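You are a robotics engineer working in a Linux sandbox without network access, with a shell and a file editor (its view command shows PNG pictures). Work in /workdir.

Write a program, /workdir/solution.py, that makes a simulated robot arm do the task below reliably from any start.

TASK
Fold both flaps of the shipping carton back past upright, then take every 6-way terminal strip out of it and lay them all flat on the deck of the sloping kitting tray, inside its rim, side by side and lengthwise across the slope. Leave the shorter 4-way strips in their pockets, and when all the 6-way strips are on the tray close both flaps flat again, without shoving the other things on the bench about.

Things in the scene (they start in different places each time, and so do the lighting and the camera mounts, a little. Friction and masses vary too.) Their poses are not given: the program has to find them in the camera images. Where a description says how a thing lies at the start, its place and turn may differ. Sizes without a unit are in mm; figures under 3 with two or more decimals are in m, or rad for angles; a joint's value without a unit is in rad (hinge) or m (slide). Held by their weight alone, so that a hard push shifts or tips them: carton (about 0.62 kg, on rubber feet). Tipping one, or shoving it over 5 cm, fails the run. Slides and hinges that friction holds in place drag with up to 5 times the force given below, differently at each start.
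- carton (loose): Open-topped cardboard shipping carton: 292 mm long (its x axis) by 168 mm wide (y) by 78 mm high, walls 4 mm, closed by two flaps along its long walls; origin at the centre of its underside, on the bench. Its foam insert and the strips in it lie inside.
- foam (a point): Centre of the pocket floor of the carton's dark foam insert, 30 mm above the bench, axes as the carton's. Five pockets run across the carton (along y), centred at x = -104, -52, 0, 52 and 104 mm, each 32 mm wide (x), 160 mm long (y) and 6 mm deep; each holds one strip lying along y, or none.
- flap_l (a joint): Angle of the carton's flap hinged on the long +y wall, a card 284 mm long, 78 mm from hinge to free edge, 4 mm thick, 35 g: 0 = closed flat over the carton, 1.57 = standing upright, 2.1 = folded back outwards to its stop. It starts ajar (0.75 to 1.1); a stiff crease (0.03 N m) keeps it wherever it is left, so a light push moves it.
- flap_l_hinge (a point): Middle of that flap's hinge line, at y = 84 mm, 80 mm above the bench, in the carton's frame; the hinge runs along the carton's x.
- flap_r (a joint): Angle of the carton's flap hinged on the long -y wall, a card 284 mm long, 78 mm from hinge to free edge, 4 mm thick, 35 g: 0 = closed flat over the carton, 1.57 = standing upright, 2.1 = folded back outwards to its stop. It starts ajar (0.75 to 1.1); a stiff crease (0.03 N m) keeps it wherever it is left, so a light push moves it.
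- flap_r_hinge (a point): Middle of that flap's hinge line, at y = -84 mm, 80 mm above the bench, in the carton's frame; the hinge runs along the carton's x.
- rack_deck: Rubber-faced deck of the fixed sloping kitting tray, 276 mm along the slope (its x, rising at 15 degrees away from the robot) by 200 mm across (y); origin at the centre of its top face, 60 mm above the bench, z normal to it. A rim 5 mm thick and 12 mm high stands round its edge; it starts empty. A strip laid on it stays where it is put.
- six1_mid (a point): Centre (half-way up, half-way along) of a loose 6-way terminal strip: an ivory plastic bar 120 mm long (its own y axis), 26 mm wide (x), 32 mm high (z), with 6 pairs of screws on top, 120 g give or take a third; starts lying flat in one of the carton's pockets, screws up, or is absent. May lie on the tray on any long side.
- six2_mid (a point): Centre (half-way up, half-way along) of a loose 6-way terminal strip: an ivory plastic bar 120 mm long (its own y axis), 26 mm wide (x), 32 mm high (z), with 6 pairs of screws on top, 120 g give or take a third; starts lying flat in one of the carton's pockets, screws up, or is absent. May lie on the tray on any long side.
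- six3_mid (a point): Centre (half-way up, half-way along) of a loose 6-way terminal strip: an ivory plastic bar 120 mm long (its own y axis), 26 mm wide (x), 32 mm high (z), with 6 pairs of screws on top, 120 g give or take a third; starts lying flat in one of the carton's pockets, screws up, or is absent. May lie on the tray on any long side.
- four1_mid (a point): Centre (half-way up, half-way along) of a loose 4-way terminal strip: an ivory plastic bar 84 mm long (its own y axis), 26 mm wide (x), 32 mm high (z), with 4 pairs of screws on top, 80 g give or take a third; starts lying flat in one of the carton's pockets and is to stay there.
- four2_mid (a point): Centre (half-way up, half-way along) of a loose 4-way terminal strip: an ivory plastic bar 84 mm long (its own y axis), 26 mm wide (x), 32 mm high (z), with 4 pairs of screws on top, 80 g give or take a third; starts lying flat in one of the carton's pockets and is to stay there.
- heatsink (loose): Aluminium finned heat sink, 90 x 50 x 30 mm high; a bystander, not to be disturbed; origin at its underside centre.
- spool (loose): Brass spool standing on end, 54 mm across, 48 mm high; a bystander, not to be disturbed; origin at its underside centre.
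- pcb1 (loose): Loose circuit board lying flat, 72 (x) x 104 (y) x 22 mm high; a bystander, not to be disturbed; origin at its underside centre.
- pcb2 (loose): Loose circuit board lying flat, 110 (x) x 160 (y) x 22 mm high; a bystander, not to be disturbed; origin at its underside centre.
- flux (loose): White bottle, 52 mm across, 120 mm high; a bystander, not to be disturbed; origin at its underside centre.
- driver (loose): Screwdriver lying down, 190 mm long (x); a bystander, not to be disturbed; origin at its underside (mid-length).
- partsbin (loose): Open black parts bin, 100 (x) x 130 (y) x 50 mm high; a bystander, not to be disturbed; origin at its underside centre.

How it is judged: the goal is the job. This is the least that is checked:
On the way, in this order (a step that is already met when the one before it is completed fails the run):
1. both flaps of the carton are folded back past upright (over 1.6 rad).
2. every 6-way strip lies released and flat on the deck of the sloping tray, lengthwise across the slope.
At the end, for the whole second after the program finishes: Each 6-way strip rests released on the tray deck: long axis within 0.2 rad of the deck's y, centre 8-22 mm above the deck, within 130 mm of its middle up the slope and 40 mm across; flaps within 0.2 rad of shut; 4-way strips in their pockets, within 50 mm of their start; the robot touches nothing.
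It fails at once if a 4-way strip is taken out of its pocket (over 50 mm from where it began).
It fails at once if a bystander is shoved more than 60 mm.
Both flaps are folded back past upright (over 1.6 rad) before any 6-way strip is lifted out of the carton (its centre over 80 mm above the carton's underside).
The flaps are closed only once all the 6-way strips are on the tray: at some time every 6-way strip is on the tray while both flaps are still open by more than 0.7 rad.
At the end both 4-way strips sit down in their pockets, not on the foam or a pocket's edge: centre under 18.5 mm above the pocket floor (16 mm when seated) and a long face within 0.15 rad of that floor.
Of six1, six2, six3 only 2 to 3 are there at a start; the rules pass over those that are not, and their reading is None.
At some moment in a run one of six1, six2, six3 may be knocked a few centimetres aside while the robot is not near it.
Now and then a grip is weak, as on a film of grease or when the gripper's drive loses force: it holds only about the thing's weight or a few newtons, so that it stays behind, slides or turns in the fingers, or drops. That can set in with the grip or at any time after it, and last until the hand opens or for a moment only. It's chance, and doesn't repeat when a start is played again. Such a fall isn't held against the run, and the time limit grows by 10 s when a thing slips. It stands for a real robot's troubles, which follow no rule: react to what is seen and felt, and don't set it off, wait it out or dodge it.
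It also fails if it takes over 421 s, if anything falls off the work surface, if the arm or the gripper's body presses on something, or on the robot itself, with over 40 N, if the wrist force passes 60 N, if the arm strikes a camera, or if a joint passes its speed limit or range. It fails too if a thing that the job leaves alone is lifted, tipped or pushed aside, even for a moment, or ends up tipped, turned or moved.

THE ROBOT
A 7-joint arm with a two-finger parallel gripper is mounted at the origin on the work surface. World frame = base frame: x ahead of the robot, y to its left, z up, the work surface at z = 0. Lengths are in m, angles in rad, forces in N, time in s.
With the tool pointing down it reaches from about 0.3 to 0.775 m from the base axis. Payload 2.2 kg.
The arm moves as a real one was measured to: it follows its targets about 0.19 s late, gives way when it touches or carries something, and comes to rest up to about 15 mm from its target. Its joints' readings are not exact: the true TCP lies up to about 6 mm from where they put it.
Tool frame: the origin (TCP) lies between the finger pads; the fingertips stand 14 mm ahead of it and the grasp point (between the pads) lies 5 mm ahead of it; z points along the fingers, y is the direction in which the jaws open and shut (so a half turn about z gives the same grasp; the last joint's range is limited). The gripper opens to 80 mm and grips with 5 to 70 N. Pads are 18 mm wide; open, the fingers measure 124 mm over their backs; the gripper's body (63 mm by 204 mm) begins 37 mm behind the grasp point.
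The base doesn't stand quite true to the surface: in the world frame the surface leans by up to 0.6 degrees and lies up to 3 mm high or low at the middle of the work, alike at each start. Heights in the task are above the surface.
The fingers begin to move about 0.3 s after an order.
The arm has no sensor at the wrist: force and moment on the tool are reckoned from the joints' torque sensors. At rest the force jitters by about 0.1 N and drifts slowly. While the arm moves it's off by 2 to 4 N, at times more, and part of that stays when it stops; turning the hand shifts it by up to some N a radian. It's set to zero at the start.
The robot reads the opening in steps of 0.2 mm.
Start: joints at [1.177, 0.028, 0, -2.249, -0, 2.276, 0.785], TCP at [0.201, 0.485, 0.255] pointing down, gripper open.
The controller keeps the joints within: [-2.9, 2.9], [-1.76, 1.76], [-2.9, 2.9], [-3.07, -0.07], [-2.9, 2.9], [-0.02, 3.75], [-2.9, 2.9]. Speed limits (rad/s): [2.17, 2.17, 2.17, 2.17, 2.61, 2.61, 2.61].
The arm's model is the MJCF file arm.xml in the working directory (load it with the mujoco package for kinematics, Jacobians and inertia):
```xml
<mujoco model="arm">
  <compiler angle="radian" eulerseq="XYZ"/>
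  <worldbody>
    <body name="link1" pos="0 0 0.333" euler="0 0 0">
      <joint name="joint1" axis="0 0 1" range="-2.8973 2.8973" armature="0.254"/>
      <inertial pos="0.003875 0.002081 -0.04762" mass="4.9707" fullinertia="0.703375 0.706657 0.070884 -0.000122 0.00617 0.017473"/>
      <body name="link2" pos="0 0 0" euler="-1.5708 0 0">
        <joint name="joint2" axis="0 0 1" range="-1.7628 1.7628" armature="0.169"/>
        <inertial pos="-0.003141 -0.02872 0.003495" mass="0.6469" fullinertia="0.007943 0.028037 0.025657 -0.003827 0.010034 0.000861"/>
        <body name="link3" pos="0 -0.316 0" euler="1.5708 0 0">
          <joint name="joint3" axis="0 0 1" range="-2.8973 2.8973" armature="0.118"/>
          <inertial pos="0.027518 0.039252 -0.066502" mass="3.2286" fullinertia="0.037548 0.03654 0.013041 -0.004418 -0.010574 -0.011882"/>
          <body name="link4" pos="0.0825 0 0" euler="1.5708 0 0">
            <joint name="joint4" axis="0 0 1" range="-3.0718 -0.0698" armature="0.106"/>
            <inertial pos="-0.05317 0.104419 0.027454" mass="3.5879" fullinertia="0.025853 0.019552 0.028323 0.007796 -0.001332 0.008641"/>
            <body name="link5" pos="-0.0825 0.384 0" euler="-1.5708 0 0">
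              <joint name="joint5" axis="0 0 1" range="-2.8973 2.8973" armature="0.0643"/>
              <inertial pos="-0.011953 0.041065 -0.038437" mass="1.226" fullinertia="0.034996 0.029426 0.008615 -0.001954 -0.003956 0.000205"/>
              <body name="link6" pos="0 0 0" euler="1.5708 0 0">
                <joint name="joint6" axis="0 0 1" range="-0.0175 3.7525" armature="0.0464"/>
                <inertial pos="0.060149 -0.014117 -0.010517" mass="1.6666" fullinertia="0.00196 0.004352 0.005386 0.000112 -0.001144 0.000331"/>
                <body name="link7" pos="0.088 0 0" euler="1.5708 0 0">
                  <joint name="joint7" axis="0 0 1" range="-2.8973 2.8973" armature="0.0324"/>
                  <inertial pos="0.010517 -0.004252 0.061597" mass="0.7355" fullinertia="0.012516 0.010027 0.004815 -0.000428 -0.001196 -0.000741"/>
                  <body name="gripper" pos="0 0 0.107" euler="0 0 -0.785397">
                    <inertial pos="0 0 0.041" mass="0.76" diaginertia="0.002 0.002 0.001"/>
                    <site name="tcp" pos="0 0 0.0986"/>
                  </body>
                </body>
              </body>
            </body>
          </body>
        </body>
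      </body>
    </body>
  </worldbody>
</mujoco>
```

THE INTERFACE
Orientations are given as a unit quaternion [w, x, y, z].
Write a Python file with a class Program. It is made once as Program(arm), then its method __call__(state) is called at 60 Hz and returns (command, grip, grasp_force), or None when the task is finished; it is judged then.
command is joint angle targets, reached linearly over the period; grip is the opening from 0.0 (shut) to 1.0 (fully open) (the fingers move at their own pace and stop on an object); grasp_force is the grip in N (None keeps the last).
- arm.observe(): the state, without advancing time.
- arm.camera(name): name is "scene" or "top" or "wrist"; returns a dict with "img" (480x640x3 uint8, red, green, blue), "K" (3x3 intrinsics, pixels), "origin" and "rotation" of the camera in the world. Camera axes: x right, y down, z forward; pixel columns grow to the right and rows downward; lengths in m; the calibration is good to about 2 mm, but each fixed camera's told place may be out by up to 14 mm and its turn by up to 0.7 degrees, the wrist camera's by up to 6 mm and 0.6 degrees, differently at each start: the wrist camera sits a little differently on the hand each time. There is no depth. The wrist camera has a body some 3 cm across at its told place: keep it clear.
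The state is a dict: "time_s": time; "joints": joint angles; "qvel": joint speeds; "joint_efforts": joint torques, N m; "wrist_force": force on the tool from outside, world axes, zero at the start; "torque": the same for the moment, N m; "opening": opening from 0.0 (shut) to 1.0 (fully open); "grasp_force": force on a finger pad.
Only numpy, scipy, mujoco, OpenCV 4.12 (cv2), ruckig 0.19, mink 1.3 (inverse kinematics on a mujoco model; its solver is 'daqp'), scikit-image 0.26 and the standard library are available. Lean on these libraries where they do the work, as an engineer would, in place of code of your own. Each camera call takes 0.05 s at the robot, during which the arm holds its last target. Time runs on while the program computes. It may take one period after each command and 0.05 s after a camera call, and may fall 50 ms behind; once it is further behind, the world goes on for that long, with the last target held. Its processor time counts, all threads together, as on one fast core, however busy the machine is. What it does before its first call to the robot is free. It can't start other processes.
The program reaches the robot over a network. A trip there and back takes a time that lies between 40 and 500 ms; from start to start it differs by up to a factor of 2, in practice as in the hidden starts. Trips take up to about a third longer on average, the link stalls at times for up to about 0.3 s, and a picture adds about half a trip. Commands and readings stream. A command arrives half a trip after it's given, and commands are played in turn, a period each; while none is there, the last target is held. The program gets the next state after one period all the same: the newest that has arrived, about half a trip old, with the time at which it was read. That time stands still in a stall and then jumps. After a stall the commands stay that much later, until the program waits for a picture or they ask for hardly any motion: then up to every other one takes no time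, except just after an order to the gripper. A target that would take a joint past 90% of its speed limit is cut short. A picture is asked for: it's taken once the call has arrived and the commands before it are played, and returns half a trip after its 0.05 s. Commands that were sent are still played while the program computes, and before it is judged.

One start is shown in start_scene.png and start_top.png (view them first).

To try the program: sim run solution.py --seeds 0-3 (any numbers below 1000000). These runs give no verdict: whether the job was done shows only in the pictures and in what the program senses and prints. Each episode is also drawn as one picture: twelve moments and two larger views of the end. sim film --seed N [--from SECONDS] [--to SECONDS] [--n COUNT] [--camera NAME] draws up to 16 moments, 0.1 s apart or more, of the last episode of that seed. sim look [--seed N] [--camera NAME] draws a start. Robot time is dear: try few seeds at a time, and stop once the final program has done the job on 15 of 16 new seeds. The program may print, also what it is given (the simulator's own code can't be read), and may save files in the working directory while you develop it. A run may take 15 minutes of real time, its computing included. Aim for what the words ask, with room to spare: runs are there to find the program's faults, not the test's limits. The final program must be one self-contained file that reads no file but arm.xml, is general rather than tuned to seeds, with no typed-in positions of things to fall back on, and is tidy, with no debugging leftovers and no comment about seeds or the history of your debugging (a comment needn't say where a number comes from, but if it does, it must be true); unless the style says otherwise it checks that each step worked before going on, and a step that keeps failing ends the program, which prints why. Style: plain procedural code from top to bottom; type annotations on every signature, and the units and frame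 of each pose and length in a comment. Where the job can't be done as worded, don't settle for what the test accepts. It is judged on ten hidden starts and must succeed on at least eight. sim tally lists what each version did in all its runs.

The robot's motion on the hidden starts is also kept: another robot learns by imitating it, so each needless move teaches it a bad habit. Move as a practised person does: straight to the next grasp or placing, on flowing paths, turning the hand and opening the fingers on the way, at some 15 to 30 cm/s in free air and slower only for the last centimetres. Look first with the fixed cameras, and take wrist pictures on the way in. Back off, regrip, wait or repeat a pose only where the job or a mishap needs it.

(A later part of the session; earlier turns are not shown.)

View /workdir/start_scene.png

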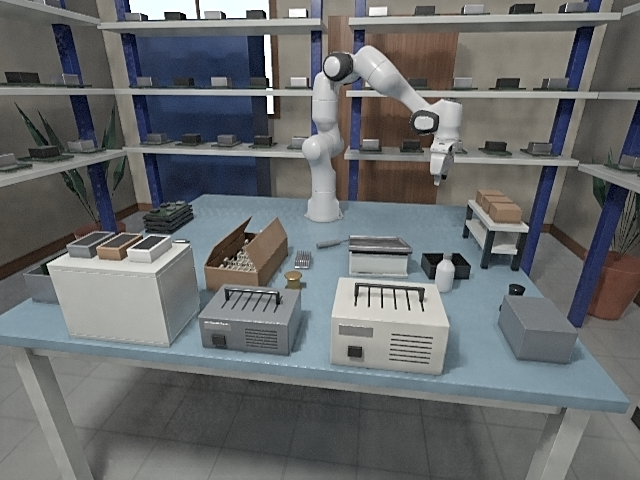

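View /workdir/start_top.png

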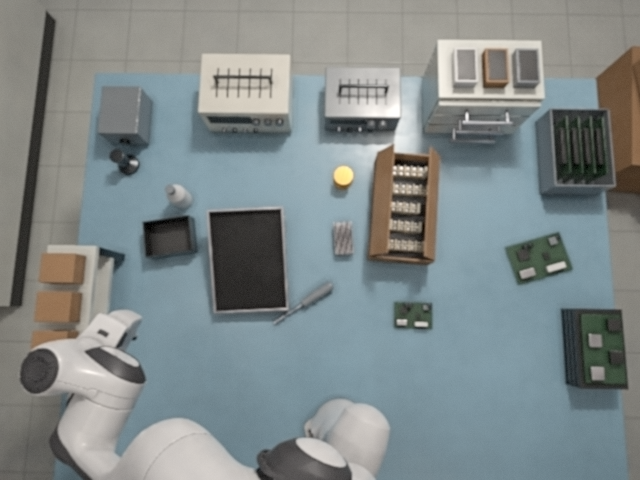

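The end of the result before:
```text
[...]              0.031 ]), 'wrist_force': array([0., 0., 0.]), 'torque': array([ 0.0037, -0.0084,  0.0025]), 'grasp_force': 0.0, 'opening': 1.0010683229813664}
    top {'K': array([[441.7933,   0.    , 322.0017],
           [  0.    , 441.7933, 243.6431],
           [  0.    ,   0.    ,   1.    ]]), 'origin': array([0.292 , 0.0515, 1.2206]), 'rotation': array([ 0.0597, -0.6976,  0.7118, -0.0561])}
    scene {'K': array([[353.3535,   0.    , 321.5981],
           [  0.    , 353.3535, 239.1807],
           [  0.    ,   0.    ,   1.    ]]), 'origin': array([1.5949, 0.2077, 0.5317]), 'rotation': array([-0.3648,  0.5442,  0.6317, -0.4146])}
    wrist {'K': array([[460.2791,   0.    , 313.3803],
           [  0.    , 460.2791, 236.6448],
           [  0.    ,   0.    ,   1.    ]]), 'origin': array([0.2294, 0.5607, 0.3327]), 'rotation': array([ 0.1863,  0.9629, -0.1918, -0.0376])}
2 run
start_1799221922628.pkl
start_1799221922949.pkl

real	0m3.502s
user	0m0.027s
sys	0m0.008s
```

```bash
cd /workdir; cat > k.py <<'E'
import numpy as np, pickle, glob, mujoco, cv2
from scipy.spatial.transform import Rotation as R
np.set_printoptions(precision=4,suppress=True)
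m=mujoco.MjModel.from_xml_path('arm.xml'); d=mujoco.MjData(m)
ims=[]
for f in sorted(glob.glob('d/start*')):
    o=pickle.load(open(f,'rb'))
    d.qpos[:]=o['st']['joints']; mujoco.mj_kinematics(m,d)
    p=d.site_xpos[0]; Rm=d.site_xmat[0].reshape(3,3)
    print(p,Rm)
    w=o['wrist']; Rw=R.from_quat(w['rotation'],scalar_first=True).as_matrix()
    print(Rm.T@(w['origin']-p)); print(Rm.T@Rw)
    ims.append(np.hstack([o[n]['img'] for n in ('top','scene','wrist')]))
cv2.imwrite('m.png',np.vstack(ims)[...,::-1])
E
python k.py
```

View /workdir/m.png

```text
[0.2011 0.484  0.2541] [[ 0.3837  0.9235 -0.0007]
 [ 0.9235 -0.3837 -0.0016]
 [-0.0017 -0.     -1.    ]]
[ 0.0816 -0.0033 -0.0787]
[[ 0.0003 -0.9284 -0.3715]
 [ 1.      0.0006 -0.0008]
 [ 0.001  -0.3715  0.9284]]
[0.2011 0.484  0.2541] [[ 0.3837  0.9235 -0.0007]
 [ 0.9235 -0.3837 -0.0016]
 [-0.0017 -0.     -1.    ]]
[ 0.0816 -0.0033 -0.0787]
[[ 0.0003 -0.9284 -0.3716]
 [ 1.      0.0006 -0.0008]
 [ 0.001  -0.3716  0.9284]]
```

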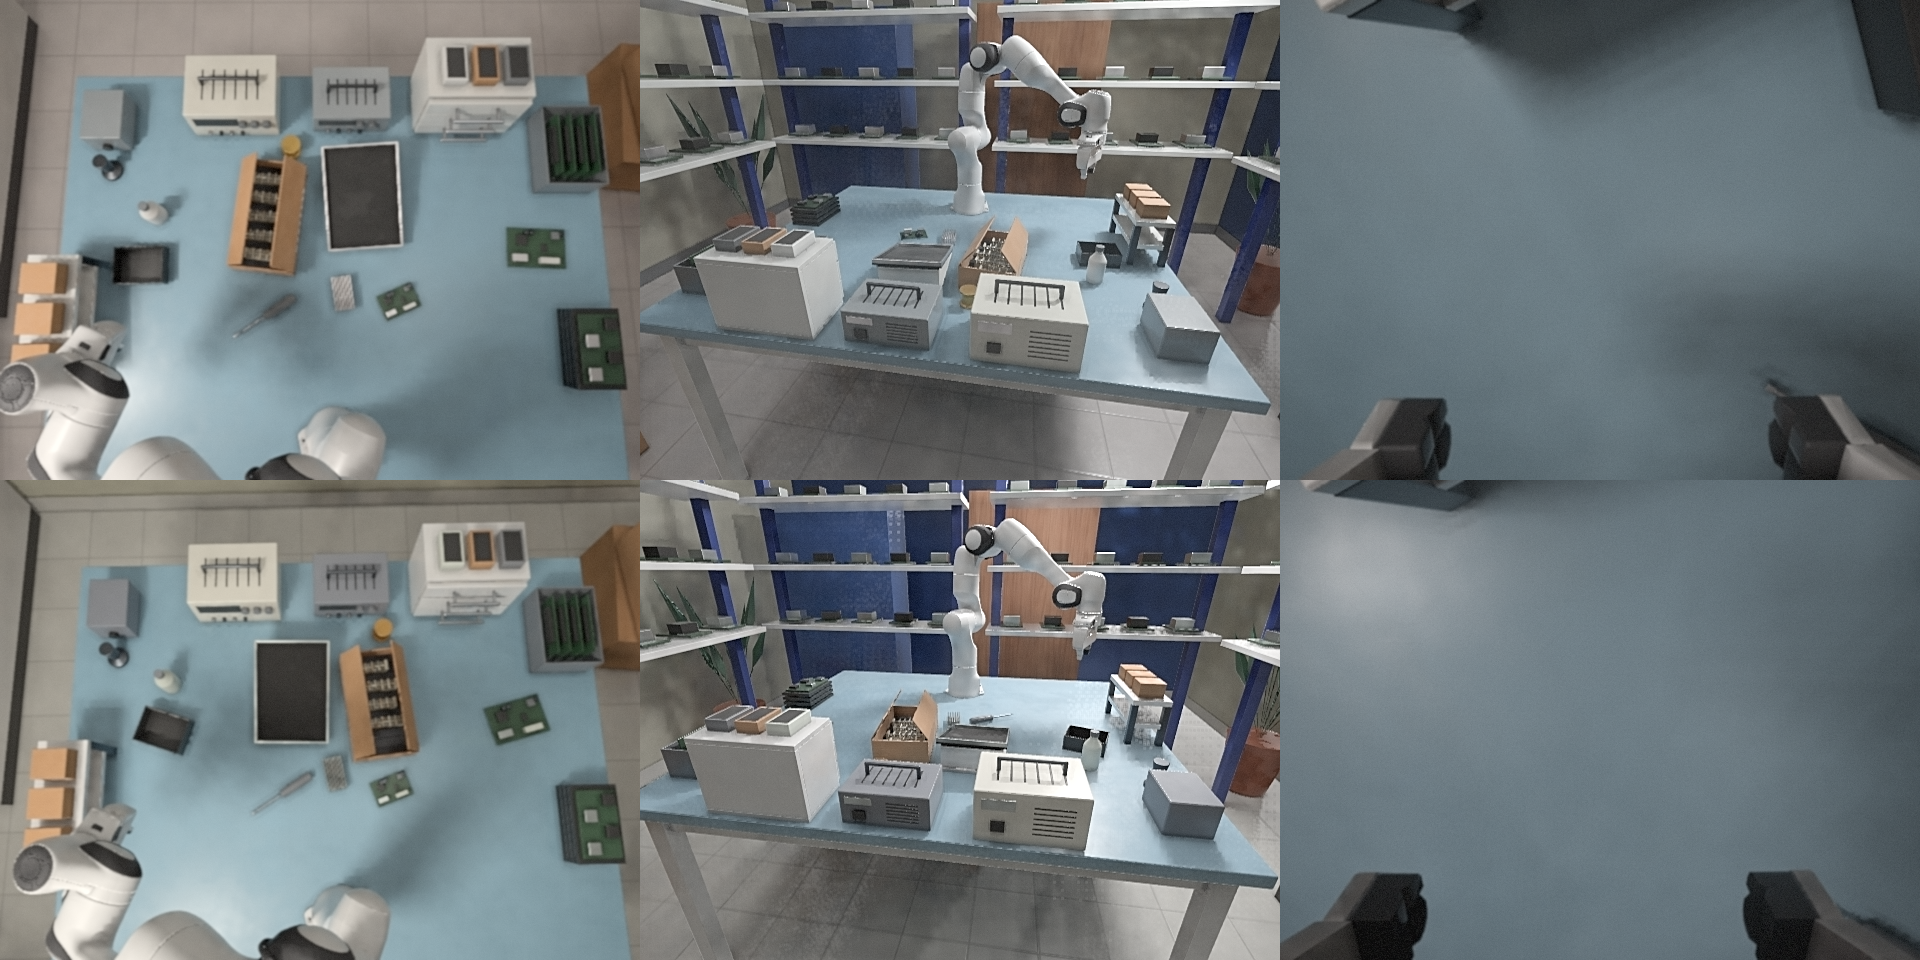

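```bash
cd /workdir; cat > ex1.py <<'E'
import numpy as np, pickle, time, os, cv2, mujoco, mink
from scipy.spatial.transform import Rotation as R, Slerp
np.set_printoptions(precision=4,suppress=True)
def onplane(c,uv,z):
    Rm=R.from_quat(c['rotation'],scalar_first=True).as_matrix()
    r=np.c_[uv,np.ones(len(uv))]@np.linalg.inv(c['K']).T@Rm.T
    return c['origin']+r*((z-c['origin'][2])/r[:,2:])
def down(yaw): return R.from_euler('z',yaw)*R.from_euler('x',np.pi)
class Program:
    def __init__(s, arm):
        s.arm=arm; s.m=mujoco.MjModel.from_xml_path('arm.xml'); s.cfg=mink.Configuration(s.m)
        s.task=mink.FrameTask('tcp','site',1.,.5); s.post=mink.PostureTask(s.m,[0,0,.02,0,0,0,0]); s.post.set_target(np.zeros(7))
        s.g=s.run(); s.log=[]; s.pics=[]; s.grip=1.
    def __call__(s, st):
        s.st=st
        c=next(s.g,None)
        if c is not None: s.log.append((st,c[0].copy()))
        return c
    def move(s,p,rot,T,wait=1.0):
        n=int(T*60); sl=Slerp([0,1],R.concatenate([s.r,rot]))
        for i in range(1,n+1):
            u=i/n; u=u**3*(10-15*u+6*u*u)
            s.task.set_target(mink.SE3.from_rotation_and_translation(mink.SO3(sl(min(u,1)).as_quat(scalar_first=True)),s.p+(p-s.p)*u))
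            for k in range(2): s.cfg.integrate_inplace(mink.solve_ik(s.cfg,[s.task,s.post],1/60,'daqp',1e-6),1/60)
            yield s.cfg.q.copy(),s.grip,40
        s.p=p; s.r=rot
        for i in range(int(wait*60)): yield s.cfg.q.copy(),s.grip,40
    def pic(s,n):
        c=s.arm.camera(n); c['name']=n; c['st']=s.arm.observe(); c['tick']=len(s.log); s.pics.append(c); return c
    def run(s):
        top=s.pic('top'); s.pic('scene'); s.pic('wrist')
        s.cfg.update(s.st['joints']); T=s.cfg.get_transform_frame_to_world('tcp','site'); s.p=T.translation(); s.r=R.from_matrix(T.rotation().as_matrix())
        im=cv2.GaussianBlur(top['img'],(3,3),0).astype(float)
        v,u=np.mgrid[:480,:640]; P=onplane(top,np.c_[u.ravel(),v.ravel()],.09).reshape(480,640,3)
        roi=(P[...,0]>.2)&(P[...,0]<.72)&(abs(P[...,1])<.48)
        out=[]
        for mk in ((im[...,0]-im[...,2])/im.sum(2)>.12, im.max(2)<75):
            n,l,stt,ce=cv2.connectedComponentsWithStats((mk&roi).astype(np.uint8)); k=1+np.argmax(stt[1:,4])
            (cx,cy),(a,b),an=cv2.minAreaRect(P[l==k][:,:2].astype(np.float32)); an=(np.radians(an)+np.pi/4)%(np.pi/2)-np.pi/4
            out.append((cx,cy,an)); print(cx,cy,a,b,an)
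        (cx,cy,an),(tx,ty,ta)=out
        yield from s.move(np.array([cx,cy,.27]),down(an+np.pi/2),3); s.pic('wrist')
        s.grip=0.
        yield from s.move(np.array([cx,cy,.2]),down(an+np.pi/2),1); s.pic('wrist')
        s.grip=.5
        yield from s.move(np.array([cx+.05,cy,.2]),down(an+np.pi/2),1); s.pic('wrist')
        yield from s.move(np.array([tx,ty,.2]),down(ta+np.pi/2),2); s.pic('wrist');s.pic('top');s.pic('scene')
        pickle.dump((s.log,s.pics),open(f'd/ex1_{int(time.time()*1000)}.pkl','wb'))
E
time sim run ex1.py --seeds 1-3; cat > v.py <<'E'
import pickle,glob,cv2,numpy as np
rows=[]
for f in sorted(glob.glob('d/ex1*')):
    log,p=pickle.load(open(f,'rb')); rows.append(np.hstack([p[i]['img'] for i in (3,4,6)]))
cv2.imwrite('m.png',np.vstack(rows)[...,::-1])
E
python v.py
```

View /workdir/m.png

```text
seed 1: ran (16.95 s, 0.05 s of it while the program computed)
  peaks (forces smoothed over 0.04 s; joint_speed as a share of its limit): {'wrist_N': 0.76, 'joint_speed': 0.5}
  printed:
    0.539434552192688 -0.09025118499994278 0.2951972186565399 0.16677720844745636 0.11427475266956533
    0.5674722194671631 0.13554538786411285 0.1793227195739746 0.2588188648223877 -0.020769860183473376
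seed 2: ran (17.54 s, 0.05 s of it while the program computed)
  peaks (forces smoothed over 0.04 s; joint_speed as a share of its limit): {'wrist_N': 1.35, 'joint_speed': 0.44}
  printed:
    0.5234731435775757 0.2988857924938202 0.18169264495372772 0.2963620722293854 -0.09383488311228794
    0.45391979813575745 -0.23635214567184448 0.1853814721107483 0.26724764704704285 -0.17826694336383309
seed 3: ran (15.38 s, 0.06 s of it while the program computed)
  peaks (forces smoothed over 0.04 s; joint_speed as a share of its limit): {'wrist_N': 1.53, 'joint_speed': 0.58}
  printed:
    0.556148111820221 -0.2399275004863739 0.29999250173568726 0.16986356675624847 0.023238310908354265
    0.6086417436599731 0.2378188818693161 0.18141022324562073 0.22956375777721405 -0.04402285176733667
seed 1 drawn, picture: /workdir/pics/film_5_1.png
seed 2 drawn, picture: /workdir/pics/film_5_2.png
seed 3 drawn, picture: /workdir/pics/film_5_3.png
3 run

real	0m17.192s
user	0m0.035s
sys	0m0.000s
```

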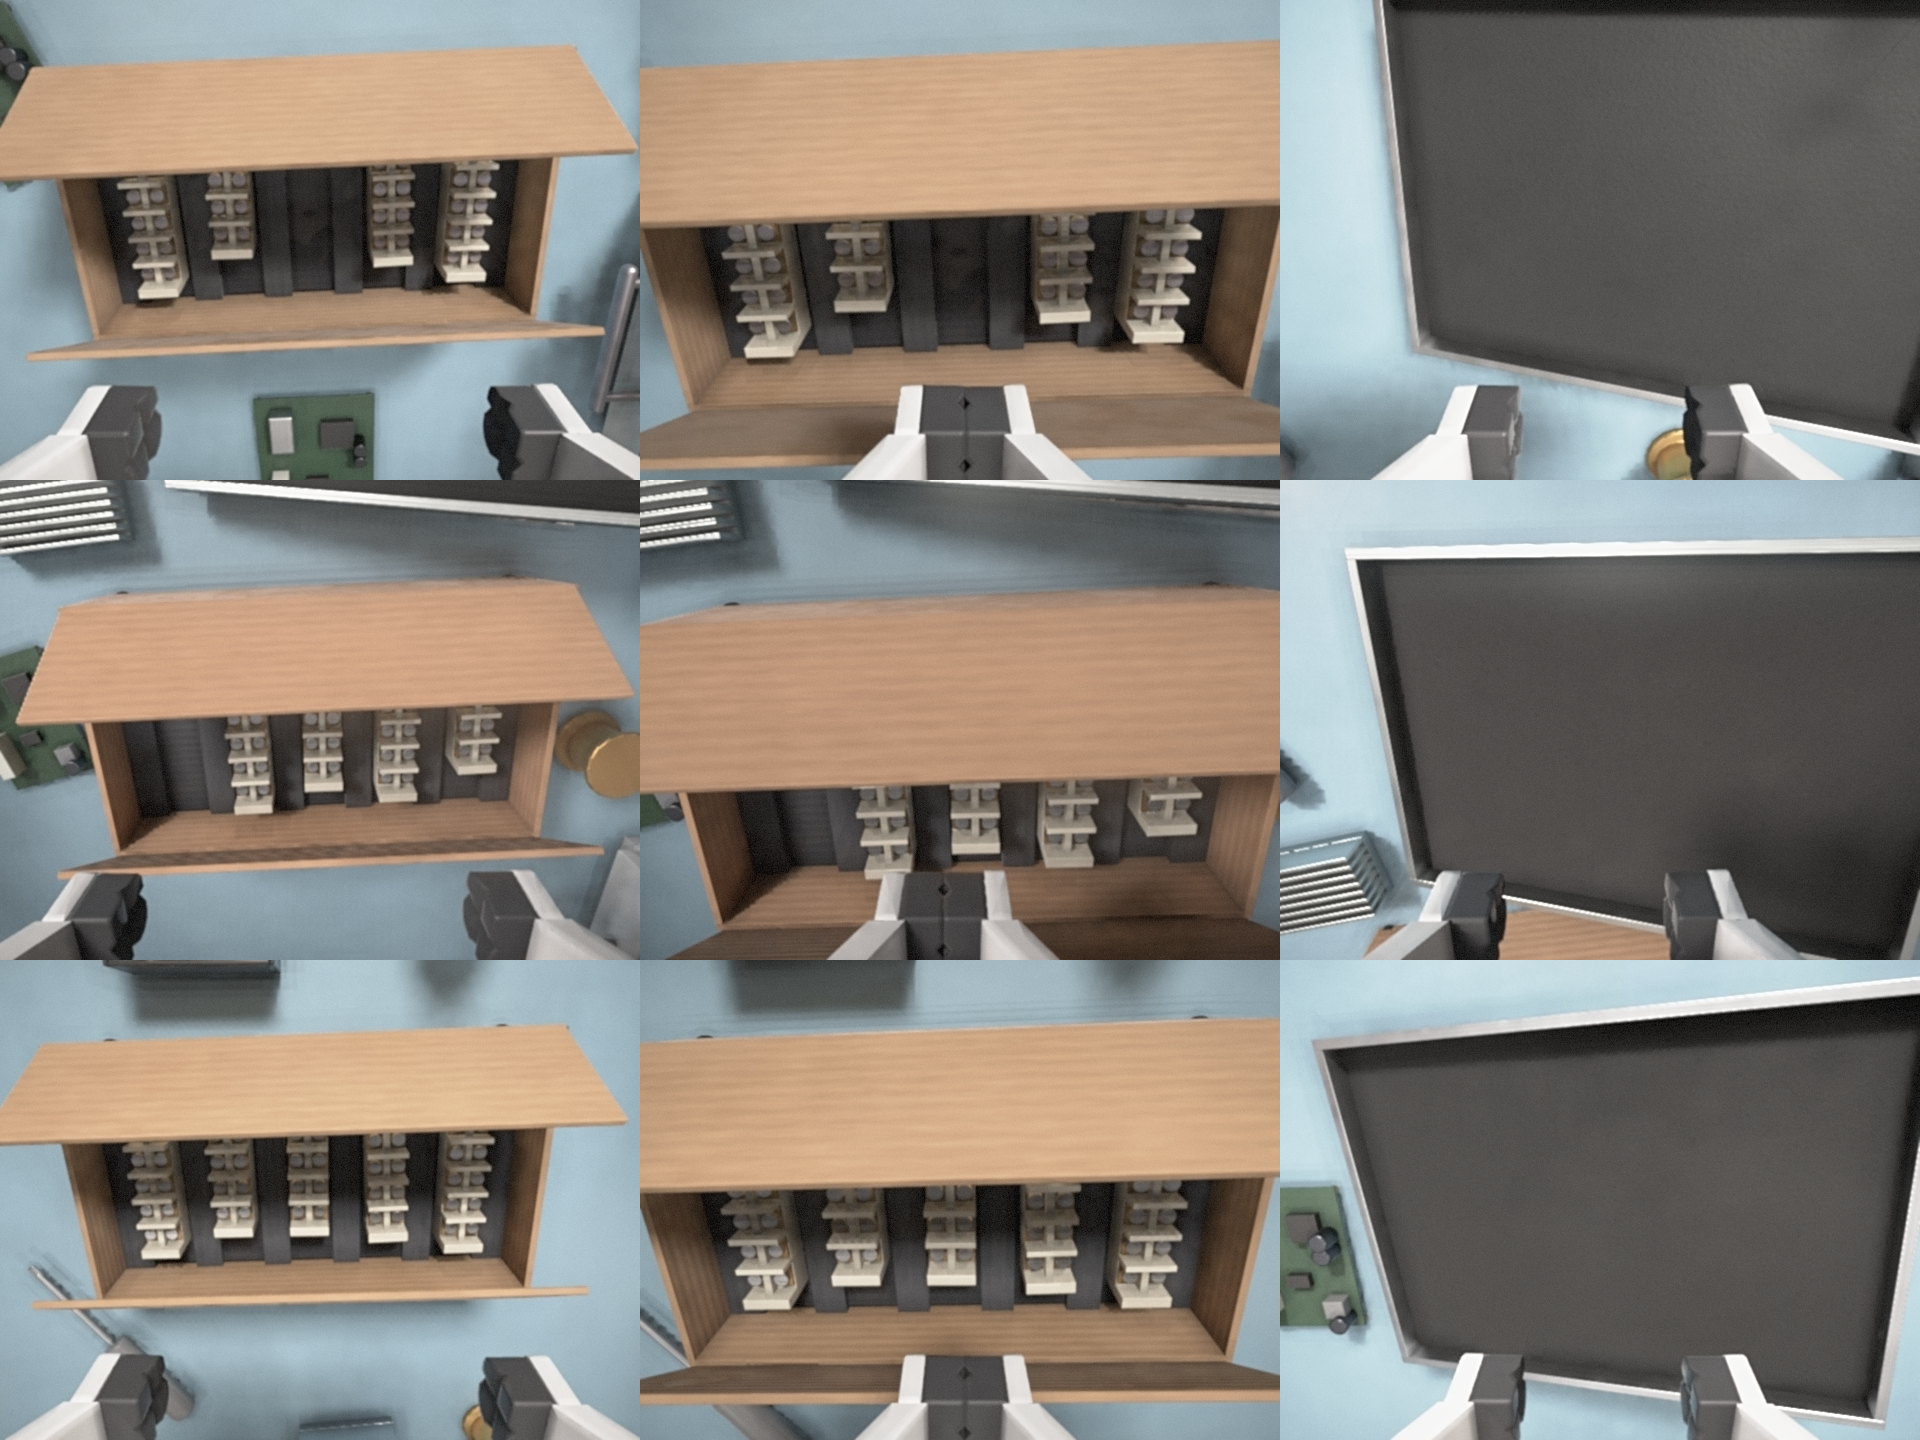

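```bash
cd /workdir; cat > v.py <<'E'
import pickle,glob,cv2,numpy as np,mujoco
np.set_printoptions(precision=4,suppress=True,linewidth=150)
m=mujoco.MjModel.from_xml_path('arm.xml'); d=mujoco.MjData(m)
def fk(q):
    d.qpos[:]=q; mujoco.mj_kinematics(m,d); return d.site_xpos[0].copy()
rows=[]
for f in sorted(glob.glob('d/ex1*')):
    log,p=pickle.load(open(f,'rb'))
    z=lambda i,x,y:cv2.resize(p[i]['img'][y:y+120,x:x+160],None,fx=3,fy=3,interpolation=cv2.INTER_CUBIC)
    rows.append(np.hstack([z(3,40,360),z(3,450,360),z(4,240,360),z(4,390,230)]))
    for c in p[3:7]:
        k=c['tick']-1; print('tick',k,'t',log[k][0]['time_s'],c['st']['time_s'],'err',(fk(c['st']['joints'])-fk(log[k][1]))*1e3,c['st']['joints']-log[k][1],c['st']['opening'],c['st']['wrist_force'])
    for k in range(0,420,12): print(k,round(log[k][0]['time_s'],3),fk(log[k][1]),(fk(log[k][0]['joints'])-fk(log[k][1]))*1e3,log[k][0]['wrist_force'],round(log[k][0]['opening'],3))
cv2.imwrite('m.png',np.vstack(rows)[...,::-1])
E
python v.py; python -c "import matplotlib"
```

View /workdir/m.png

View /workdir/pics/film_5_3.png

```text
tick 239 t 4.9167 5.2667 err [-2.7842  2.6579 -3.0476] [ 0.0193 -0.0128 -0.0171 -0.0298  0.      0.0298  0.0149] 1.0010683229813664 [-3.157  -0.688  -0.8109]
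tick 359 t 7.25 7.65 err [-2.0104  2.1125 -1.9726] [ 0.0193  0.0036 -0.0171  0.0044  0.     -0.0193  0.0149] 0.006012422360248447 [-1.1811  0.2894  0.9724]
tick 479 t 9.6417 9.9917 err [-4.5351 -0.5164 -2.1208] [-0.0007 -0.0136 -0.0026 -0.031   0.      0.0294 -0.0134] 0.4990310559006211 [-2.047   0.366  -1.9931]
tick 659 t 12.975 13.325 err [-3.7182 -1.1426 -1.9099] [-0.0079 -0.0141  0.0084 -0.0315  0.      0.0306 -0.012 ] 0.4990310559006211 [-1.6047 -0.7277 -2.5758]
0 0.0 [0.2011 0.484  0.2541] [-0.0006  0.0012 -0.    ] [0. 0. 0.] 1.001
12 1.133 [0.2023 0.4816 0.2542] [-1.1914  2.4365 -0.048 ] [-0.0246 -0.0693 -0.0026] 1.001
24 1.333 [0.2087 0.4684 0.2545] [-7.7598 15.281  -0.694 ] [0.0666 0.3086 0.0063] 1.001
36 1.533 [0.2232 0.4389 0.2551] [-22.3433  43.5882  -2.6031] [-0.1125 -0.583   0.0563] 1.001
48 1.725 [0.2467 0.3911 0.2562] [-40.528   83.5223  -7.1685] [-2.6794 -0.2641 -0.8125] 1.001
60 1.933 [0.2786 0.3261 0.2576] [-55.1606 121.6211  -9.8755] [-1.6433  0.2641 -2.4491] 1.001
72 2.125 [0.3172 0.2472 0.2593] [-68.6302 156.392   -9.5782] [-1.5752 -0.345  -2.6267] 1.001
84 2.333 [0.3602 0.1597 0.2612] [-75.9064 176.3358  -8.3897] [-2.0525  1.5433 -1.8674] 1.001
96 2.525 [0.4044 0.0695 0.2632] [-82.2699 189.4289  -7.3921] [-1.1147 -0.218  -0.8958] 1.001
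108 2.733 [ 0.4468 -0.017   0.2651] [-82.5285 182.0543  -5.5384] [-0.6886  0.1653 -2.3258] 1.001
120 2.925 [ 0.4845 -0.0939  0.2668] [-86.9603 169.5806  -3.7271] [-0.8677 -0.5112 -3.4856] 1.001
132 3.133 [ 0.5151 -0.1563  0.2682] [-82.3372 142.2517   1.8057] [-1.3104 -2.45   -1.5462] 1.001
144 3.333 [ 0.5371 -0.201   0.2691] [-67.8186 111.8209   3.3102] [-0.9689 -0.5095 -1.7742] 1.001
156 3.525 [ 0.5501 -0.2276  0.2697] [-48.7904  78.0941   0.4779] [-0.6542 -0.8793 -1.553 ] 1.001
168 3.725 [ 0.5554 -0.2384  0.27  ] [-29.7587  42.5148  -2.3151] [-0.5927  1.3869 -2.0441] 1.001
180 3.933 [ 0.5561 -0.2399  0.27  ] [-14.1786  14.9565  -3.2945] [ 0.0261 -0.954  -2.4583] 1.001
192 4.125 [ 0.5561 -0.2399  0.27  ] [-6.3114  3.6816 -3.656 ] [-1.9649 -0.9671 -0.8622] 1.001
204 4.325 [ 0.5561 -0.2399  0.27  ] [-3.3218  2.0923 -3.5416] [-2.3869 -0.1233 -1.5343] 1.001
216 4.525 [ 0.5561 -0.2399  0.27  ] [-2.7935  2.648  -3.0855] [-3.0261 -0.9933 -0.4735] 1.001
228 4.717 [ 0.5561 -0.2399  0.27  ] [-2.7851  2.6552 -3.055 ] [-3.2569 -0.8349 -0.681 ] 1.001
240 4.933 [ 0.5561 -0.2399  0.27  ] [-2.7861  2.658  -3.0486] [-3.2563 -0.7586 -0.6866] 1.001
252 5.458 [ 0.5561 -0.2399  0.265 ] [-2.791   2.6515  1.9537] [-3.1502 -0.7694 -0.6377] 1.001
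264 5.65 [ 0.5561 -0.2399  0.2457] [-2.7909  2.6614 21.2023] [-3.012  -0.6416 -0.7489] 1.001
276 5.875 [ 0.5561 -0.2399  0.2202] [-3.1415  2.8032 43.3169] [-1.3104 -0.8281 -1.2826] 0.905
288 6.075 [ 0.5561 -0.2399  0.2032] [-3.7221  3.0135 45.1271] [-0.0425  0.7522 -0.2626] 0.661
300 6.258 [ 0.5561 -0.2399  0.2   ] [-3.0181  2.6384 24.33  ] [-0.135  -0.8983 -0.0932] 0.433
312 6.45 [ 0.5561 -0.2399  0.2   ] [-2.7213  2.4534  3.5973] [-1.1    -0.6434 -0.6179] 0.195
324 6.667 [ 0.5561 -0.2399  0.2   ] [-2.2343  2.2139 -2.0753] [-0.581   0.6027  1.6427] 0.006
336 6.867 [ 0.5561 -0.2399  0.2   ] [-2.0288  2.1243 -1.9801] [-1.1964  0.597   1.0357] 0.006
348 7.067 [ 0.5561 -0.2399  0.2   ] [-2.0089  2.1108 -1.9704] [-1.3225  0.4751  1.1801] 0.006
360 7.267 [ 0.5562 -0.2399  0.2   ] [-2.0108  2.1099 -1.9703] [-1.1796  0.4613  1.1093] 0.006
372 7.858 [ 0.5597 -0.2399  0.2   ] [-5.5802  2.1149 -1.97  ] [-1.2121  0.4314  0.9813] 0.006
384 8.05 [ 0.5735 -0.2399  0.2   ] [-19.3341   2.1161  -1.9743] [-1.198  0.378  1.012] 0.006
396 8.267 [ 0.5917 -0.2399  0.2   ] [-36.5756   2.7819  -1.4514] [-1.0218 -0.1989 -0.2331] 0.102
408 8.442 [ 0.6039 -0.2399  0.2   ] [-40.1744   2.85     1.2111] [-2.602  -0.6719 -2.0053] 0.313
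tick 239 t 5.4 5.9583 err [-3.2234  1.4011 -3.1186] [ 0.0171 -0.0116 -0.0155 -0.0273  0.      0.0297  0.0144] 1.0010683229813664 [1.2447 3.0037 1.5074]
tick 359 t 7.9083 8.45 err [-2.3843  1.0742 -1.671 ] [ 0.0172  0.0034 -0.0155  0.0045  0.     -0.0194  0.0144] 0.006012422360248447 [0.7392 2.0302 1.8072]
tick 479 t 10.4417 10.9667 err [-3.9519 -1.2642 -2.2725] [ 0.0033 -0.0111 -0.0063 -0.0271  0.      0.0292  0.0006] 0.4990310559006211 [ 0.3691  1.7241 -0.3575]
tick 659 t 13.95 14.4667 err [ 0.5498 -1.0464 -6.135 ] [-0.0056  0.0114  0.0036 -0.0011  0.      0.0113 -0.0131] 0.4990310559006211 [2.4881 2.1889 0.3479]
0 0.0 [0.2011 0.484  0.2541] [-0.0006  0.001  -0.    ] [0. 0. 0.] 1.001
12 1.633 [0.2022 0.4821 0.2542] [-1.1339  1.9337 -0.0551] [-0.0796  0.199   0.1549] 1.001
24 1.833 [0.2084 0.4717 0.2545] [-7.2883 12.3468 -0.3528] [-0.1768  0.0345  0.1566] 1.001
36 2.033 [0.2222 0.4482 0.2551] [-21.3038  35.1945  -1.6594] [0.568  0.7052 1.0521] 1.001
48 2.233 [0.2445 0.4103 0.2562] [-42.5332  70.7457  -4.6384] [0.078  0.9811 0.2234] 1.001
60 2.433 [0.2749 0.3587 0.2576] [-63.018  110.3239  -9.2147] [-1.1002  3.5241 -0.1022] 1.001
72 2.633 [0.3118 0.2962 0.2593] [-81.684  147.556  -10.5416] [-0.7985  3.5114 -0.0066] 1.001
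84 2.833 [0.3527 0.2267 0.2612] [-96.8741 176.8045 -10.4428] [-0.8376  3.6019 -0.2691] 1.001
96 3.033 [0.3948 0.1552 0.2632] [-104.2605  192.1209   -9.8007] [ 2.028   3.4126 -0.3098] 1.001
108 3.225 [0.4353 0.0866 0.2651] [-107.2917  196.4639   -8.85  ] [ 1.1366  3.5203 -0.1345] 1.001
120 3.433 [0.4712 0.0256 0.2668] [-101.597   181.6489   -7.2255] [1.7968 2.6908 0.0325] 1.001
132 3.617 [ 0.5003 -0.0239  0.2682] [-98.4909 162.8489  -6.5052] [ 1.6303  1.286  -1.4579] 1.001
144 3.833 [ 0.5213 -0.0594  0.2691] [-84.3517 124.8254  -1.4929] [ 0.3944  2.4338 -0.9161] 1.001
156 4.033 [ 0.5337 -0.0804  0.2697] [-64.3357  89.3585   0.2575] [ 0.306   4.4716 -0.7193] 1.001
168 4.225 [ 0.5387 -0.0891  0.27  ] [-42.0338  54.8701  -1.0077] [ 1.5067  2.5662 -0.7889] 1.001
180 4.433 [ 0.5394 -0.0903  0.27  ] [-20.9701  23.5046  -2.8774] [ 1.0143  1.6002 -1.4725] 1.001
192 4.633 [ 0.5394 -0.0903  0.27  ] [-9.1386  6.7783 -3.5068] [0.7388 2.1805 0.6354] 1.001
204 4.817 [ 0.5394 -0.0903  0.27  ] [-4.3591  1.6925 -3.5019] [1.5889 3.6913 0.6784] 1.001
216 5.025 [ 0.5394 -0.0903  0.27  ] [-3.2504  1.4024 -3.2214] [1.3097 2.7457 1.1   ] 1.001
228 5.225 [ 0.5394 -0.0903  0.27  ] [-3.2154  1.3989 -3.1221] [1.3072 2.973  1.4232] 1.001
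240 5.417 [ 0.5394 -0.0903  0.27  ] [-3.2228  1.4013 -3.1169] [1.3734 3.0376 1.4347] 1.001
252 6.15 [ 0.5394 -0.0903  0.265 ] [-3.222   1.4026  1.8891] [1.1262 2.9899 1.5197] 1.001
264 6.358 [ 0.5394 -0.0903  0.2457] [-3.2217  1.4057 21.1416] [1.1172 3.0201 1.4917] 1.001
276 6.533 [ 0.5394 -0.0903  0.2202] [-3.2536  1.4073 46.391 ] [1.4537 2.9759 1.6776] 1.001
288 6.733 [ 0.5394 -0.0903  0.2032] [-3.8929  1.5076 58.2974] [1.8675 2.6906 1.8348] 0.845
300 6.958 [ 0.5394 -0.0903  0.2   ] [-3.7578  1.4183 40.7241] [3.4895 2.9788 2.3089] 0.568
312 7.15 [ 0.5394 -0.0903  0.2   ] [-3.3999  1.2953 15.3751] [1.412  2.3002 0.3392] 0.331
324 7.358 [ 0.5394 -0.0903  0.2   ] [-2.8848  1.1572 -0.4114] [0.9405 1.6053 1.2134] 0.069
336 7.558 [ 0.5394 -0.0903  0.2   ] [-2.4838  1.0942 -1.7053] [0.3126 1.9747 1.8483] 0.006
348 7.758 [ 0.5394 -0.0903  0.2   ] [-2.3919  1.0733 -1.6701] [0.6808 1.9815 1.7342] 0.006
360 7.925 [ 0.5394 -0.0903  0.2   ] [-2.3772  1.0698 -1.6565] [0.6211 1.9829 1.7271] 0.006
372 8.633 [ 0.543  -0.0903  0.2   ] [-5.9543  1.067  -1.6632] [0.6252 2.0126 1.9725] 0.006
384 8.842 [ 0.5568 -0.0903  0.2   ] [-19.7105   1.0686  -1.6628] [0.6687 2.0031 1.979 ] 0.006
396 9.058 [ 0.575  -0.0903  0.2   ] [-37.8737   1.0591  -1.6437] [0.717  2.0244 1.7793] 0.006
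408 9.258 [ 0.5871 -0.0903  0.2   ] [-47.7839   1.3164  -0.363 ] [-0.1575  2.8259  0.9068] 0.201
tick 239 t 5.5417 6.1333 err [-3.8806 -0.6636 -2.6404] [ 0.0098 -0.0142 -0.0075 -0.0308  0.      0.0309  0.0148] 1.0010683229813664 [ 0.219  -0.1407  0.2475]
tick 359 t 8.15 8.725 err [-2.8064 -0.1437 -1.8043] [ 0.0098  0.0033 -0.0075  0.0041  0.     -0.0182  0.0148] 0.006012422360248447 [-0.3838 -1.2441 -0.2108]
tick 479 t 10.7167 11.3083 err [-4.1471 -0.5977 -1.789 ] [ 0.0097 -0.0143 -0.0075 -0.0314  0.      0.0305  0.015 ] 0.4990310559006211 [-0.1402 -1.9212 -1.2289]
tick 659 t 14.2917 14.9 err [-6.0446  4.0131 -0.1275] [ 0.0157 -0.0145 -0.0139 -0.017   0.     -0.008   0.0127] 0.4990310559006211 [ 1.4296 -0.0505 -1.9495]
0 0.0 [0.2011 0.484  0.2541] [-0.0005  0.0003 -0.    ] [0. 0. 0.] 1.001
12 1.792 [0.2022 0.4834 0.2542] [-1.0765  0.6224 -0.0516] [ 0.0085 -0.1316  0.0585] 1.001
24 1.975 [0.208  0.48   0.2545] [-6.9321  3.9785 -0.3415] [ 0.0285 -0.1542  0.081 ] 1.001
36 2.175 [0.2212 0.4725 0.2551] [-20.2038  11.1976  -1.3798] [-0.0467 -0.5767  0.2473] 1.001
48 2.375 [0.2425 0.4603 0.2562] [-41.4712  23.1222  -2.7204] [-0.7819 -0.0091  0.6807] 1.001
60 2.592 [0.2714 0.4436 0.2576] [-64.8565  37.0671  -4.4835] [-1.4605  0.3449 -0.6069] 1.001
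72 2.775 [0.3065 0.4235 0.2593] [-86.0572  50.5961  -6.6285] [0.4564 0.4146 0.3109] 1.001
84 2.983 [0.3455 0.4011 0.2612] [-100.284    60.4921   -8.7109] [ 0.0047 -0.6036 -1.7319] 1.001
96 3.192 [0.3857 0.378  0.2632] [-108.4315   65.0602  -10.695 ] [-0.8942 -1.019   0.1967] 1.001
108 3.367 [0.4242 0.3559 0.2651] [-116.5035   66.9143  -12.3167] [ 0.6273  0.6558 -0.4059] 1.001
120 3.592 [0.4584 0.3362 0.2668] [-108.3509   58.414    -9.0075] [ 1.408  -1.3846  1.5763] 1.001
132 3.783 [0.4862 0.3203 0.2682] [-99.385   50.8071  -5.578 ] [-0.4268  0.7104  0.8738] 1.001
144 3.967 [0.5061 0.3088 0.2691] [-85.3145  41.7488  -4.614 ] [ 0.3021 -0.707  -0.6998] 1.001
156 4.192 [0.518  0.302  0.2697] [-59.72    27.0686  -4.1141] [-1.2275  0.2015  1.2333] 1.001
168 4.375 [0.5228 0.2993 0.27  ] [-40.1511  16.2579  -3.6296] [ 2.1342 -0.4506  1.0161] 1.001
180 4.592 [0.5235 0.2989 0.27  ] [-21.1078   6.4064  -3.1096] [-0.1854  0.8879  1.106 ] 1.001
192 4.783 [0.5235 0.2989 0.27  ] [-9.984   0.9916 -2.7874] [ 1.3142 -0.2849 -0.894 ] 1.001
204 4.992 [0.5235 0.2989 0.27  ] [-4.7215 -0.9265 -2.8073] [ 0.701  -0.1424 -0.0444] 1.001
216 5.192 [0.5235 0.2989 0.27  ] [-3.9245 -0.6971 -2.7766] [ 0.6596 -0.1722 -0.201 ] 1.001
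228 5.392 [0.5235 0.2989 0.27  ] [-3.8781 -0.6627 -2.6404] [ 0.2756 -0.3685 -0.0381] 1.001
240 5.583 [0.5235 0.2989 0.27  ] [-3.8883 -0.6632 -2.647 ] [ 0.1184 -0.1548  0.1562] 1.001
252 6.367 [0.5235 0.2989 0.265 ] [-3.8854 -0.6645  2.3549] [ 0.3631 -0.2739  0.2631] 1.001
264 6.567 [0.5235 0.2989 0.2457] [-3.876  -0.6793 21.6271] [ 0.2172 -0.2294  0.2218] 1.001
276 6.725 [0.5235 0.2989 0.2202] [-3.8934 -0.6622 47.0722] [ 0.3306 -0.1099  0.2206] 1.001
288 6.967 [0.5235 0.2989 0.2032] [-4.427  -0.9899 58.6153] [0.5001 0.0359 1.6289] 0.875
300 7.167 [0.5235 0.2989 0.2   ] [-4.4904 -1.0374 45.2746] [-0.3933 -0.3686  2.2114] 0.628
312 7.367 [0.5235 0.2989 0.2   ] [-3.7427 -0.6491 19.1456] [0.4292 1.9209 0.0359] 0.382
324 7.567 [0.5235 0.2989 0.2   ] [-3.3638 -0.4693  0.9088] [-1.7904 -0.5416  0.1356] 0.132
336 7.767 [0.5235 0.2989 0.2   ] [-2.9286 -0.213  -1.8637] [-0.5372 -1.0003 -0.1936] 0.006
348 7.942 [0.5235 0.2989 0.2   ] [-2.8267 -0.164  -1.8155] [-0.4598 -1.2304 -0.1925] 0.006
360 8.167 [0.5235 0.2989 0.2   ] [-2.8063 -0.1509 -1.8053] [-0.4544 -1.1858 -0.0756] 0.006
372 8.925 [0.527  0.2989 0.2   ] [-6.3796 -0.1457 -1.7963] [-0.3608 -1.2939 -0.232 ] 0.006
384 9.133 [0.5408 0.2989 0.2   ] [-20.1387  -0.1428  -1.8026] [-0.3522 -1.2857 -0.2537] 0.006
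396 9.333 [0.559  0.2989 0.2   ] [-38.3389  -0.1453  -1.799 ] [-0.3905 -1.3241 -0.3177] 0.006
408 9.517 [0.5712 0.2989 0.2   ] [-49.4019  -0.9634  -1.3356] [-1.3256 -1.7817 -0.2994] 0.12
Traceback (most recent call last):
  File "<string>", line 1, in <module>
    import matplotlib
ModuleNotFoundError: No module named 'matplotlib'
```

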